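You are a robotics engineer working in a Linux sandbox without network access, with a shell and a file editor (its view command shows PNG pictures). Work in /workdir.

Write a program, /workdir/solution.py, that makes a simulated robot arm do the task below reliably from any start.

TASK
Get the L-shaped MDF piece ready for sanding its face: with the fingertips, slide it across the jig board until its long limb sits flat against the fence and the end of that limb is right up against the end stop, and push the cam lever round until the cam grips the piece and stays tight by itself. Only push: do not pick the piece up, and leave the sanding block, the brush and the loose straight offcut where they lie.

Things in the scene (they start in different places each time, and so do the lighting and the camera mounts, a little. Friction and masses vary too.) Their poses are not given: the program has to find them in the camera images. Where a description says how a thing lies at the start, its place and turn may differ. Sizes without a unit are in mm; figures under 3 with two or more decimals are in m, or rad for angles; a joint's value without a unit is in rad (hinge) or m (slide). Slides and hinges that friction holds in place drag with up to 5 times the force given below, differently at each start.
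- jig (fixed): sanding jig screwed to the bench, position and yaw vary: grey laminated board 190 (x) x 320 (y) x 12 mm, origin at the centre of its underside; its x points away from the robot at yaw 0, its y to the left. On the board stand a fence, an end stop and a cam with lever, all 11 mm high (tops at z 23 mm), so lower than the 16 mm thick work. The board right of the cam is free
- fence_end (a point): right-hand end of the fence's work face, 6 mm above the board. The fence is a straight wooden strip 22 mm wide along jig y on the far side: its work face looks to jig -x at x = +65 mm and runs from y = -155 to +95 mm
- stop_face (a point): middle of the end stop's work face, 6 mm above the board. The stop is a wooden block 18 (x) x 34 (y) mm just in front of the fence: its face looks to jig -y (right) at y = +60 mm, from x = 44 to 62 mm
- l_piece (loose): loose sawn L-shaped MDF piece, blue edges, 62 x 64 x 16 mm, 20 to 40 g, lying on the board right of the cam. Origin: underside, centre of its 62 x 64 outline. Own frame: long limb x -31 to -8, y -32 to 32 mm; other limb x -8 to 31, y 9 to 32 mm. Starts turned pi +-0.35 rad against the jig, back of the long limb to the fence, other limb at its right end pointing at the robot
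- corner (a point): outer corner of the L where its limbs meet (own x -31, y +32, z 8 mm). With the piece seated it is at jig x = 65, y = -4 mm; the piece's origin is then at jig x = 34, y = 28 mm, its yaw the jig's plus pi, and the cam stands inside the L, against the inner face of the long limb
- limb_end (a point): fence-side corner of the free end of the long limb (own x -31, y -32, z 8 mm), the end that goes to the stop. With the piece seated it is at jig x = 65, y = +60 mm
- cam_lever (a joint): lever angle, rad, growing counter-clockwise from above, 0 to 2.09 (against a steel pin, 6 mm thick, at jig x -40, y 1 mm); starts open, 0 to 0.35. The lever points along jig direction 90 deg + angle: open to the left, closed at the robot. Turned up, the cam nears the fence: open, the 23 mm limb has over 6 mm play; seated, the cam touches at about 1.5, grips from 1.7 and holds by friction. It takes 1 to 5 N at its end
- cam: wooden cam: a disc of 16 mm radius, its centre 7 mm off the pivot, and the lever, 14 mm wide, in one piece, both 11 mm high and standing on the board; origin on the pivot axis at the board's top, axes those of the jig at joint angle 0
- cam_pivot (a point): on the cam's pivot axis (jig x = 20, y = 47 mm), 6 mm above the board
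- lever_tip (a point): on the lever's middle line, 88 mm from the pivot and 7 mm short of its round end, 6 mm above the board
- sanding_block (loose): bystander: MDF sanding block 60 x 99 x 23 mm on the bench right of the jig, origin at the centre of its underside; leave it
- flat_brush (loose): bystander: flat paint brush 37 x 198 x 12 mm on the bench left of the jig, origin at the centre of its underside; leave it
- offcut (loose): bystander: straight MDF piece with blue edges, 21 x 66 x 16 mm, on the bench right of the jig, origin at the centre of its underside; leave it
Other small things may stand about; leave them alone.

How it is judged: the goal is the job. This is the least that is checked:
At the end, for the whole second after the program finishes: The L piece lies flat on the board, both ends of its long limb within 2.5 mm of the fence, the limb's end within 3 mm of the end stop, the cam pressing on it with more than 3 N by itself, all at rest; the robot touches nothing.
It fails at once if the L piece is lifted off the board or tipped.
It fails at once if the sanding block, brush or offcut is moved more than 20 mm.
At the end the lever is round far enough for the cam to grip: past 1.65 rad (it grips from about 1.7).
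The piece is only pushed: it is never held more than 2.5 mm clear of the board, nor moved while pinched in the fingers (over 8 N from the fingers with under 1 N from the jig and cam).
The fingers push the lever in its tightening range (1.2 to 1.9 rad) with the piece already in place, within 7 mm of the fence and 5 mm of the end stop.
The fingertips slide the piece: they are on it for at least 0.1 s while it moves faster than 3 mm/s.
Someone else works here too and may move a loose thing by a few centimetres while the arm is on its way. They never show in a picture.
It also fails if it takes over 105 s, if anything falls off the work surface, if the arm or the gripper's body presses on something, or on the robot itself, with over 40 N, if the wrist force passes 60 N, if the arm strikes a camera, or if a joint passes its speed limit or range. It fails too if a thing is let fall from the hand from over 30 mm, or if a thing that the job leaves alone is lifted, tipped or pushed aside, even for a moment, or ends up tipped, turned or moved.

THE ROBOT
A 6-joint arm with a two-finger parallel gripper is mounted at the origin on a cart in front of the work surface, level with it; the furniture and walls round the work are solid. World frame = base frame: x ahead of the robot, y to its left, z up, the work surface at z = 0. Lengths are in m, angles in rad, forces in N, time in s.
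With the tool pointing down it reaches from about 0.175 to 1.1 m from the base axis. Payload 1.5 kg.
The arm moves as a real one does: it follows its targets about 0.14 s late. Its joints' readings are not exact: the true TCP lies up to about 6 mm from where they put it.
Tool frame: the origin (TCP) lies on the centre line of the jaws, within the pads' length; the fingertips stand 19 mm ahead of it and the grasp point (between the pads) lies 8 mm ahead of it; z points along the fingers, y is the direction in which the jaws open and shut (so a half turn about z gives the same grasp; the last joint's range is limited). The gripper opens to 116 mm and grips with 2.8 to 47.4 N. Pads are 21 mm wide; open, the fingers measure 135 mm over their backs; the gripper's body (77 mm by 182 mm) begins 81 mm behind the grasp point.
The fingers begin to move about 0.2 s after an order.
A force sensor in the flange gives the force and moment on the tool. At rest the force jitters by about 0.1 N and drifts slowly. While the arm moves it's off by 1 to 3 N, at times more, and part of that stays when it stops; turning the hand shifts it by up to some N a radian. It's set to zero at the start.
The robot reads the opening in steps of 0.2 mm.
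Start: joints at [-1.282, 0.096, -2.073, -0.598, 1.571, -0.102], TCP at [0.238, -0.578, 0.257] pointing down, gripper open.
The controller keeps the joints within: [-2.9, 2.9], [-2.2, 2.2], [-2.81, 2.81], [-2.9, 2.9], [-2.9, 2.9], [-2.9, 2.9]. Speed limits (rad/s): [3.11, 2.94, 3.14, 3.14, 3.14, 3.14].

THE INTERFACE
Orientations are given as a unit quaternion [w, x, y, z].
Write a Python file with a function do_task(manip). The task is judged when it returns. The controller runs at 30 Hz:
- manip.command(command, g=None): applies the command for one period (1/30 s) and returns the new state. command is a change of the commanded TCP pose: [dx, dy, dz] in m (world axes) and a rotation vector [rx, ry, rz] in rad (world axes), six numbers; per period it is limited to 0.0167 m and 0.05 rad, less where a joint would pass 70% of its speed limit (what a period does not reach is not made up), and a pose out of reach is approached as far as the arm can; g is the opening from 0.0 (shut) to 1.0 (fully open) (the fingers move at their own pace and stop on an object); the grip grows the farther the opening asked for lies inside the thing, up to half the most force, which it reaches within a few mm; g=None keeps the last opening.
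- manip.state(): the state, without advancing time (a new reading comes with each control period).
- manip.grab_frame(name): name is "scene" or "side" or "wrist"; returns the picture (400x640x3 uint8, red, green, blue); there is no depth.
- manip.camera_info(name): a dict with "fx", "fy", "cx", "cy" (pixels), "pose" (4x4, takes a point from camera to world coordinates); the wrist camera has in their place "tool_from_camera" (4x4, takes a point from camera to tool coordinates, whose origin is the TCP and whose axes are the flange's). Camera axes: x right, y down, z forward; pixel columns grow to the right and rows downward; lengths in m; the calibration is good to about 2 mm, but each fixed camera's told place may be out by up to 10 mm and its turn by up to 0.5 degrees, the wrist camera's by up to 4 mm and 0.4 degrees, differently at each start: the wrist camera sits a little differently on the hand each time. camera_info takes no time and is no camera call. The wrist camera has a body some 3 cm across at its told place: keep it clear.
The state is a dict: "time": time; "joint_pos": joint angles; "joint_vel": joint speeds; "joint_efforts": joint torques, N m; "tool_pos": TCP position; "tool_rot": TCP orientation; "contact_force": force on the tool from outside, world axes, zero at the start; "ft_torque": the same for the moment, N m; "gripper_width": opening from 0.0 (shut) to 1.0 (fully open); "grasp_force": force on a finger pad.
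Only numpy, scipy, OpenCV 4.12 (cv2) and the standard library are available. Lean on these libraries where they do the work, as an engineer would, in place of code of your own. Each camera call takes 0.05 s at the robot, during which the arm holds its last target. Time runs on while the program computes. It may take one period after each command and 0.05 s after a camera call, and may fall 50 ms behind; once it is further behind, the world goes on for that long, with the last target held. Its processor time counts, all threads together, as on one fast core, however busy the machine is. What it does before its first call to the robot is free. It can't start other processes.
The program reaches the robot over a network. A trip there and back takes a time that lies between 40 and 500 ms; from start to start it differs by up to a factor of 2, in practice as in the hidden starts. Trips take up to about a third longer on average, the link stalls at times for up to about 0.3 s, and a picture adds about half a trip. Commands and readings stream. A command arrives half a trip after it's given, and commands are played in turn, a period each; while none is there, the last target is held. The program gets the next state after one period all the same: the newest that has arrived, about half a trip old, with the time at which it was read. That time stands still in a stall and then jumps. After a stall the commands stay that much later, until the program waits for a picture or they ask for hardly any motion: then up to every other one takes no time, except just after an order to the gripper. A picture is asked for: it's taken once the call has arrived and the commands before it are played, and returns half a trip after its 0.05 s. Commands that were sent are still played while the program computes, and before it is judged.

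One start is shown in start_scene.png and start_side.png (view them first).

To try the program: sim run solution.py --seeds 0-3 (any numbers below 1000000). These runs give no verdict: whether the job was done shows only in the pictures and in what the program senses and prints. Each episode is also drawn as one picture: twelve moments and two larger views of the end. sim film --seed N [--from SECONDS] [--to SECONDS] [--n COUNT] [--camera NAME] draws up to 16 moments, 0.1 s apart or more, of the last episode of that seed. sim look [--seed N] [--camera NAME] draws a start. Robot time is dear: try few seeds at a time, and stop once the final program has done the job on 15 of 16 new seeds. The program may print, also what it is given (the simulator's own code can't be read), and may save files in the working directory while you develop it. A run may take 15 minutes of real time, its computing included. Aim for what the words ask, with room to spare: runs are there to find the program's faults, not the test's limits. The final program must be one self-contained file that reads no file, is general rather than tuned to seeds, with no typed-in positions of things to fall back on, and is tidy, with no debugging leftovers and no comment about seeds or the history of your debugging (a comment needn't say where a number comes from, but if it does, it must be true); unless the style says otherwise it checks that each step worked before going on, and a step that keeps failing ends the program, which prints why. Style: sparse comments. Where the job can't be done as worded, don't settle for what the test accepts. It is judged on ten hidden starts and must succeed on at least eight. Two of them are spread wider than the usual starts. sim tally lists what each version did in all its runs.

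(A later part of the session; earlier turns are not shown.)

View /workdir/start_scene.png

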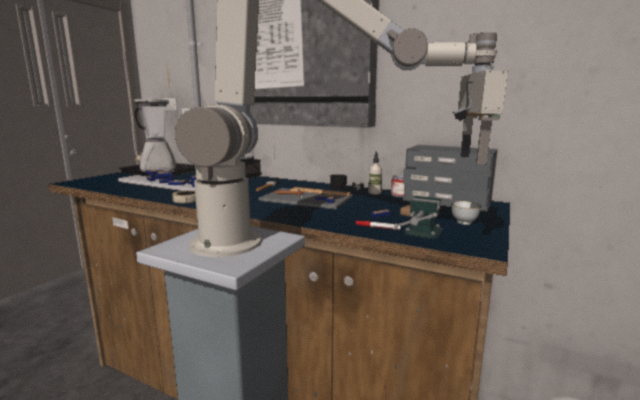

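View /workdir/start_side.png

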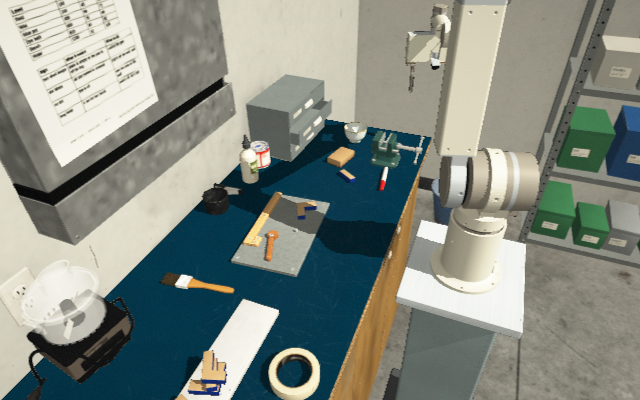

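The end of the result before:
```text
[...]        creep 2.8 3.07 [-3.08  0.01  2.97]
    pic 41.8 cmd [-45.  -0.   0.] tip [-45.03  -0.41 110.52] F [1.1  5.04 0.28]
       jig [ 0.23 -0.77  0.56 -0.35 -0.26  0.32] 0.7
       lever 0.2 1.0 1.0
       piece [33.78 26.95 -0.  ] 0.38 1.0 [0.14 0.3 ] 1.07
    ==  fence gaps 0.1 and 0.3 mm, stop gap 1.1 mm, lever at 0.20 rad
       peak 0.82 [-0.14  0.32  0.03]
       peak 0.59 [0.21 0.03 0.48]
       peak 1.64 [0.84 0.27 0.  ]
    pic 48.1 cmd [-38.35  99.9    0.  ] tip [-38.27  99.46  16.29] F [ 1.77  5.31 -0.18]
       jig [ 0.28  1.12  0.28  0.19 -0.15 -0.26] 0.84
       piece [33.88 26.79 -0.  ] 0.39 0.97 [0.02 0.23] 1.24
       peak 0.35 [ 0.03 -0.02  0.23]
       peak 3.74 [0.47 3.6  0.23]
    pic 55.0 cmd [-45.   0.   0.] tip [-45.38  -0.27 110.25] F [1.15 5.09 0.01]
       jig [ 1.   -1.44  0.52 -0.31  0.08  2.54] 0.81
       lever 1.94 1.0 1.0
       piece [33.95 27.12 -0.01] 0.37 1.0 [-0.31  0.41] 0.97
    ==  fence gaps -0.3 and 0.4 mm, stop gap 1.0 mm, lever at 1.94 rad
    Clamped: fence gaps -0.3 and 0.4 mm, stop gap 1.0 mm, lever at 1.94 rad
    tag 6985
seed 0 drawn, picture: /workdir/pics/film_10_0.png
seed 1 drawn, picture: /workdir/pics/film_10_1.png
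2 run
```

```bash
cd /workdir; sim film --seed 0 --from 14.6 --to 17.2 --n 16 --camera wrist
cat > ov.py <<'E'
import sys,pickle
from dev import *
info=pickle.load(open('d/p5216.pkl','rb'))[1]['info']
R=pickle.load(open(f'd/r{sys.argv[1]}.pkl','rb'))
im,pose,jig=R[int(sys.argv[2])]
v=View(im,info,pose); j=fit_jig(v,jig,[1,1,.5,1,1,2],(6,3,2)); jig=jig if j is None else j
eye = transform(np.linalg.inv(jig), v.pose[:3, 3])
K=3;big=cv2.resize(im[:,:,::-1],None,fx=K,fy=K,interpolation=cv2.INTER_CUBIC)
for nm,poly,lo,hi in (('board',BOARD,0,12),('fence',FENCE,12,23),('stop',STOP,12,23)):
    P,T=silhouette(poly,lo,hi,eye,3); 
    f,n,g,vis=find_edges(v,v.warm,*moved(jig,P,T),4,4); u=v.project(moved(jig,P,T)[0]); r=np.sum((f-u)*n,1)
    for d in np.unique(T,axis=0):
        k=(T==d).all(1)&g
        if k.any(): print(nm,'normal',d[1],-d[0],'z',P[k,2].mean(),k.sum(),np.percentile(r[k],[20,50,80]))
    for x in u: cv2.circle(big,tuple(np.round((x+.5)*K-.5).astype(int)),1,(0,0,255),-1)
cv2.imwrite('m.png',big[:1000])
E
python3 ov.py 6985 0; python3 ov.py 5216 0; python3 ov.py 5216 1;  python3 ov.py 6985 -1
```

View /workdir/m.png

```text
picture: /workdir/pics/part_0_0.png
   jig [ 2.39 -1.92  0.92 -0.38 -0.22  2.52] 0.11
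board normal 0.0 1.0 z 12.0 62 [-2.74 -1.45 -0.07]
board normal -1.0 -0.0 z 12.0 39 [-4.5   3.51  4.38]
board normal 1.0 -0.0 z 12.0 49 [2.49 3.52 4.5 ]
board normal 0.0 -1.0 z 12.0 42 [4.13 4.5  4.5 ]
fence normal 0.0 1.0 z 23.0 6 [-0.28  0.11  0.23]
fence normal -1.0 -0.0 z 12.0 10 [0.07 0.35 0.93]
fence normal 1.0 -0.0 z 23.0 6 [-4.   -2.96 -2.03]
fence normal 0.0 -1.0 z 23.0 7 [3.26 3.56 4.45]
stop normal 0.0 1.0 z 23.0 4 [-0.78 -0.59 -0.38]
stop normal 1.0 -0.0 z 23.0 6 [-4.5  -3.62 -1.22]
stop normal 0.0 -1.0 z 12.0 4 [-0.07 -0.04 -0.02]
   jig [ 0.11  0.44 -0.02  0.02 -0.   -0.07] 0.04
board normal 0.0 1.0 z 12.0 2 [-2.59 -1.26  0.06]
board normal -1.0 -0.0 z 12.0 7 [-2.28 -0.42  2.96]
board normal 1.0 -0.0 z 12.0 9 [0.81 1.29 3.14]
board normal 0.0 -1.0 z 12.0 5 [-3.41 -2.61 -1.17]
fence normal -1.0 -0.0 z 12.0 13 [-0.13 -0.08 -0.05]
   jig [-0.53 -1.6  -0.71 -0.09 -0.33 -1.61] 0.76
board normal 0.0 1.0 z 12.0 63 [-0.12 -0.05 -0.  ]
board normal -1.0 -0.0 z 12.0 93 [-0.12 -0.04  0.06]
board normal 0.0 -1.0 z 12.0 63 [-0.11 -0.01  0.16]
fence normal 0.0 1.0 z 23.0 7 [-0.12 -0.09  0.04]
fence normal -1.0 -0.0 z 12.0 83 [-1.53 -1.44 -1.35]
fence normal 1.0 -0.0 z 23.0 83 [-0.3  -0.26 -0.08]
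fence normal 0.0 -1.0 z 23.0 7 [0.57 0.62 0.66]
stop normal 0.0 1.0 z 23.0 6 [-0.09  0.04  0.06]
stop normal -1.0 -0.0 z 12.0 11 [-0.42 -0.41 -0.41]
stop normal 1.0 -0.0 z 23.0 11 [-0.27 -0.26 -0.25]
stop normal 0.0 -1.0 z 12.0 6 [-2.91 -0.8  -0.52]
   jig [ 0.95 -1.43  0.53 -0.36  0.09  2.24] 0.79
board normal 0.0 1.0 z 12.0 62 [-0.15 -0.08 -0.01]
board normal -1.0 -0.0 z 12.0 94 [0.08 0.28 0.52]
board normal 0.0 -1.0 z 12.0 61 [-0.65 -0.22  0.22]
fence normal 0.0 1.0 z 23.0 7 [-0.08 -0.02  0.1 ]
fence normal -1.0 -0.0 z 12.0 83 [-1.98 -1.1  -0.77]
fence normal 0.0 -1.0 z 23.0 7 [1.45 1.51 1.61]
stop normal 0.0 1.0 z 23.0 6 [-0.12 -0.05  0.04]
stop normal -1.0 -0.0 z 12.0 11 [-0.03  0.02  0.08]
stop normal 1.0 -0.0 z 23.0 11 [-0.65 -0.6  -0.56]
stop normal 0.0 -1.0 z 12.0 6 [-3.71 -3.36 -3.27]
```

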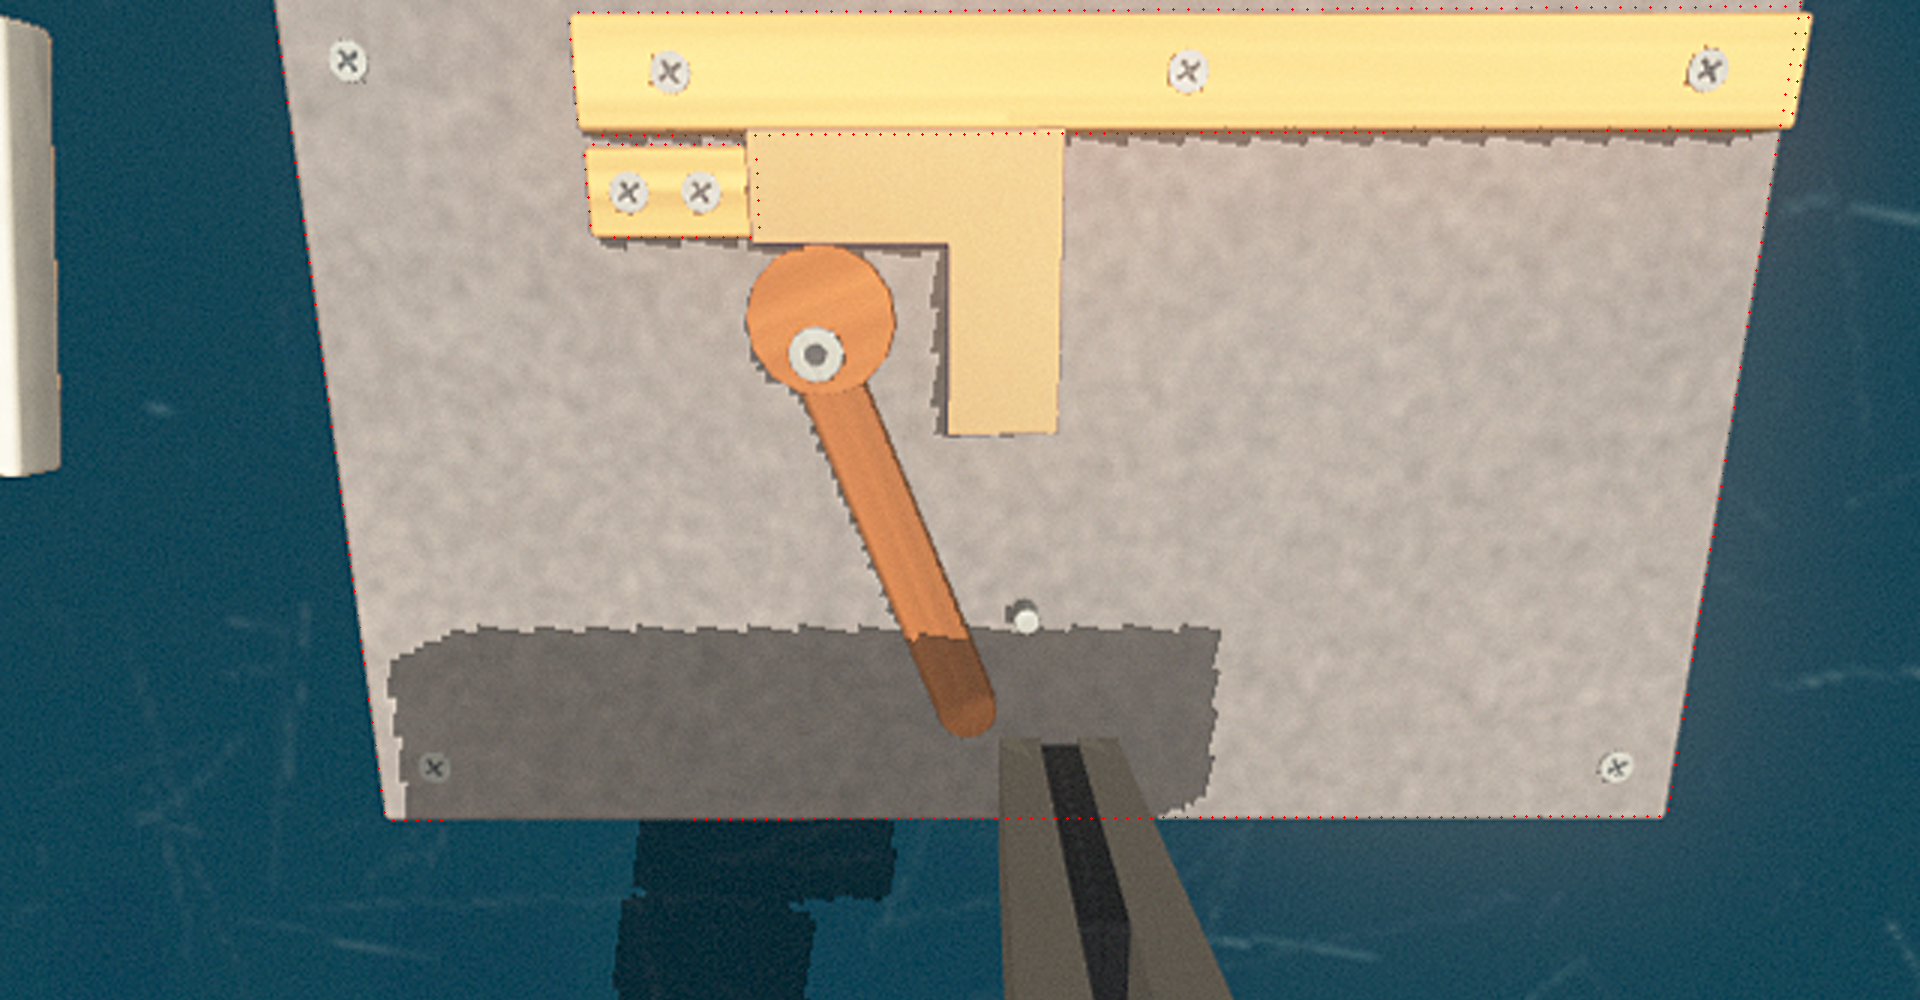

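View /workdir/pics/part_0_0.png

```bash
cd /workdir; cat > ov2.py <<'E'
import sys,pickle
import dev
from dev import *
dev.DBG=lambda *a:None
info=pickle.load(open('d/p5216.pkl','rb'))[1]['info']
for tag in (5216,6985):
 R=pickle.load(open(f'd/r{tag}.pkl','rb'))
 for im,pose,jig in R[1:]:
  v=View(im,info,pose); j=fit_jig(v,jig,[1,1,.5,1,1,2],(6,3,2)); jig=jig if j is None else j
  pc=find_piece(v,jig,wood_layer(v,jig),.2)
  if pc is None: continue
  v=View(im,info,pose)
  o=[]
  for a,b in zip(L_SHAPE,np.roll(L_SHAPE,-1,0)):
    P,T=along(a,b,1,2); P,T=moved(jig,at_height(place(P,pc),28),at_height(turn(T,pc[2]),0))
    f,n,g,vis=find_edges(v,v.warm,P,T,2.5,4); r=np.sum((f-v.project(P))*n,1)
    o.append(np.median(r[g]) if g.sum()>5 else np.nan)
  print(transform(np.linalg.inv(jig),pose[:3,3]).round(),pc,np.array(o))
E
python3 ov2.py
```

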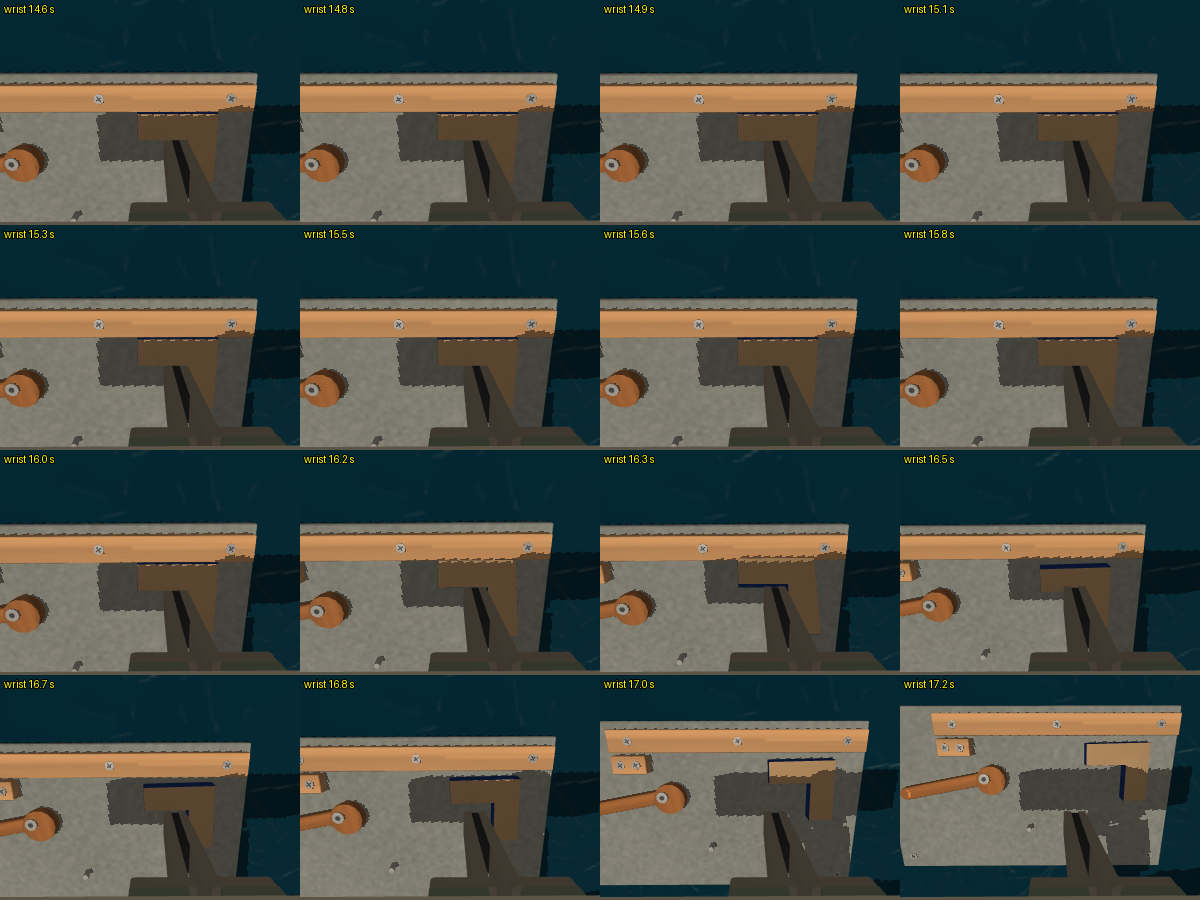

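```text
[ 37.  23. 291.] [-31.87 -92.71   0.42] [ 0.44 -0.51  0.47 -0.54  0.34 -0.36]
[ 26. -39. 218.] [-31.84 -92.88   0.43] [ 0.34 -1.06  0.51 -0.54  0.1  -0.2 ]
[ 24. -39. 195.] [-32.   -92.77   0.42] [ 0.9  -1.15  1.11 -0.55  0.12 -0.14]
[111. -70. 195.] [ 33.94 -93.12  -0.  ] [-0.06 -0.   -0.97   nan -0.01 -1.84]
[ 36.  21. 290.] [ 26.34 -93.34   0.02] [ 0.36 -1.41  0.45 -0.75  0.34 -0.24]
[101. -66. 216.] [ 26.49 -93.63   0.02] [-0.02 -1.38  0.54 -1.19  0.02 -0.19]
[101. -66. 195.] [ 26.42 -93.65   0.02] [-0.21 -1.74  0.63 -1.67  0.05 -0.11]
[ 36.  21. 290.] [ 34.5  -93.14  -0.  ] [ 0.43 -0.05  0.38 -0.01  0.37 -2.14]
[ 121. -117.  217.] [ 34.5  -92.74   0.  ] [ 0.41 -0.1   0.17  0.36  0.23 -1.12]
[ 121. -117.  196.] [ 34.33 -92.67  -0.01] [ 1.14 -0.04  0.22  0.2   0.28 -1.08]
[120.   3. 195.] [32.59 23.65  0.  ] [ 0.58 -1.31  0.45 -0.5   0.26 -0.15]
[ 36.  21. 290.] [33.93 26.99 -0.02] [ 0.13 -0.04  0.2   0.05  0.14 -2.1 ]
[ 43. 121. 195.] [33.83 27.08 -0.02] [ 0.39 -0.05  0.29  0.62  0.91 -2.6 ]
[ 35.  22. 289.] [34.39 27.02 -0.01] [ 0.12  0.03  0.29 -0.01  0.17 -2.19]
[ 36.  17. 292.] [-35.78 -59.03  -0.39] [ 0.41 -0.93  0.45 -0.5   0.42 -0.32]
[ 39. -68. 217.] [-35.86 -59.06  -0.39] [ 0.66 -1.11  0.58 -0.91  0.16 -0.19]
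[ 42. -69. 197.] [-35.86 -59.08  -0.39] [ 0.62 -1.45  0.7  -0.95  0.13 -0.15]
[108. -42. 196.] [ 31.96 -61.4   -0.07] [ 1.01 -0.88 -1.18   nan  0.05 -0.4 ]
[ 34.  16. 290.] [ 34.22 -60.    -0.01] [ 0.66 -0.07  0.44  0.2   0.45 -2.46]
[119. -89. 218.] [ 34.3  -59.45  -0.01] [ 1.04 -0.07  0.24  0.23  0.21 -0.97]
[120. -90. 197.] [ 34.32 -59.52  -0.01] [ 1.27 -0.14  0.3   0.29  0.19 -1.12]
[118.  -2. 196.] [30.88 23.77 -0.  ] [ 0.81 -1.05  0.33 -0.56  0.21 -0.15]
[ 34.  16. 290.] [30.66 27.17 -0.02] [ 0.1  -0.05  0.41  0.18  0.2  -0.97]
[ 64.  23. 218.] [30.16 26.98 -0.01] [ 0.45 -1.73  0.42 -0.76  0.21 -0.18]
[ 65.  23. 197.] [30.25 26.99 -0.01] [ 0.7  -1.85  0.79 -0.51  0.2  -0.13]
[ 69.  22. 196.] [32.81 26.77 -0.  ] [ 0.89 -0.07  0.37  0.3   0.27 -1.56]
[ 35.  17. 290.] [33.79 26.96 -0.  ] [-0.    0.02  0.43  0.1   0.16  1.59]
[ 41. 115. 196.] [33.79 26.62 -0.  ] [ 1.32  0.08  0.76  0.16  0.42 -2.52]
[ 34.  18. 289.] [34.03 27.13 -0.01] [ 0.07 -0.03  0.26  0.12  0.18  0.62]
```

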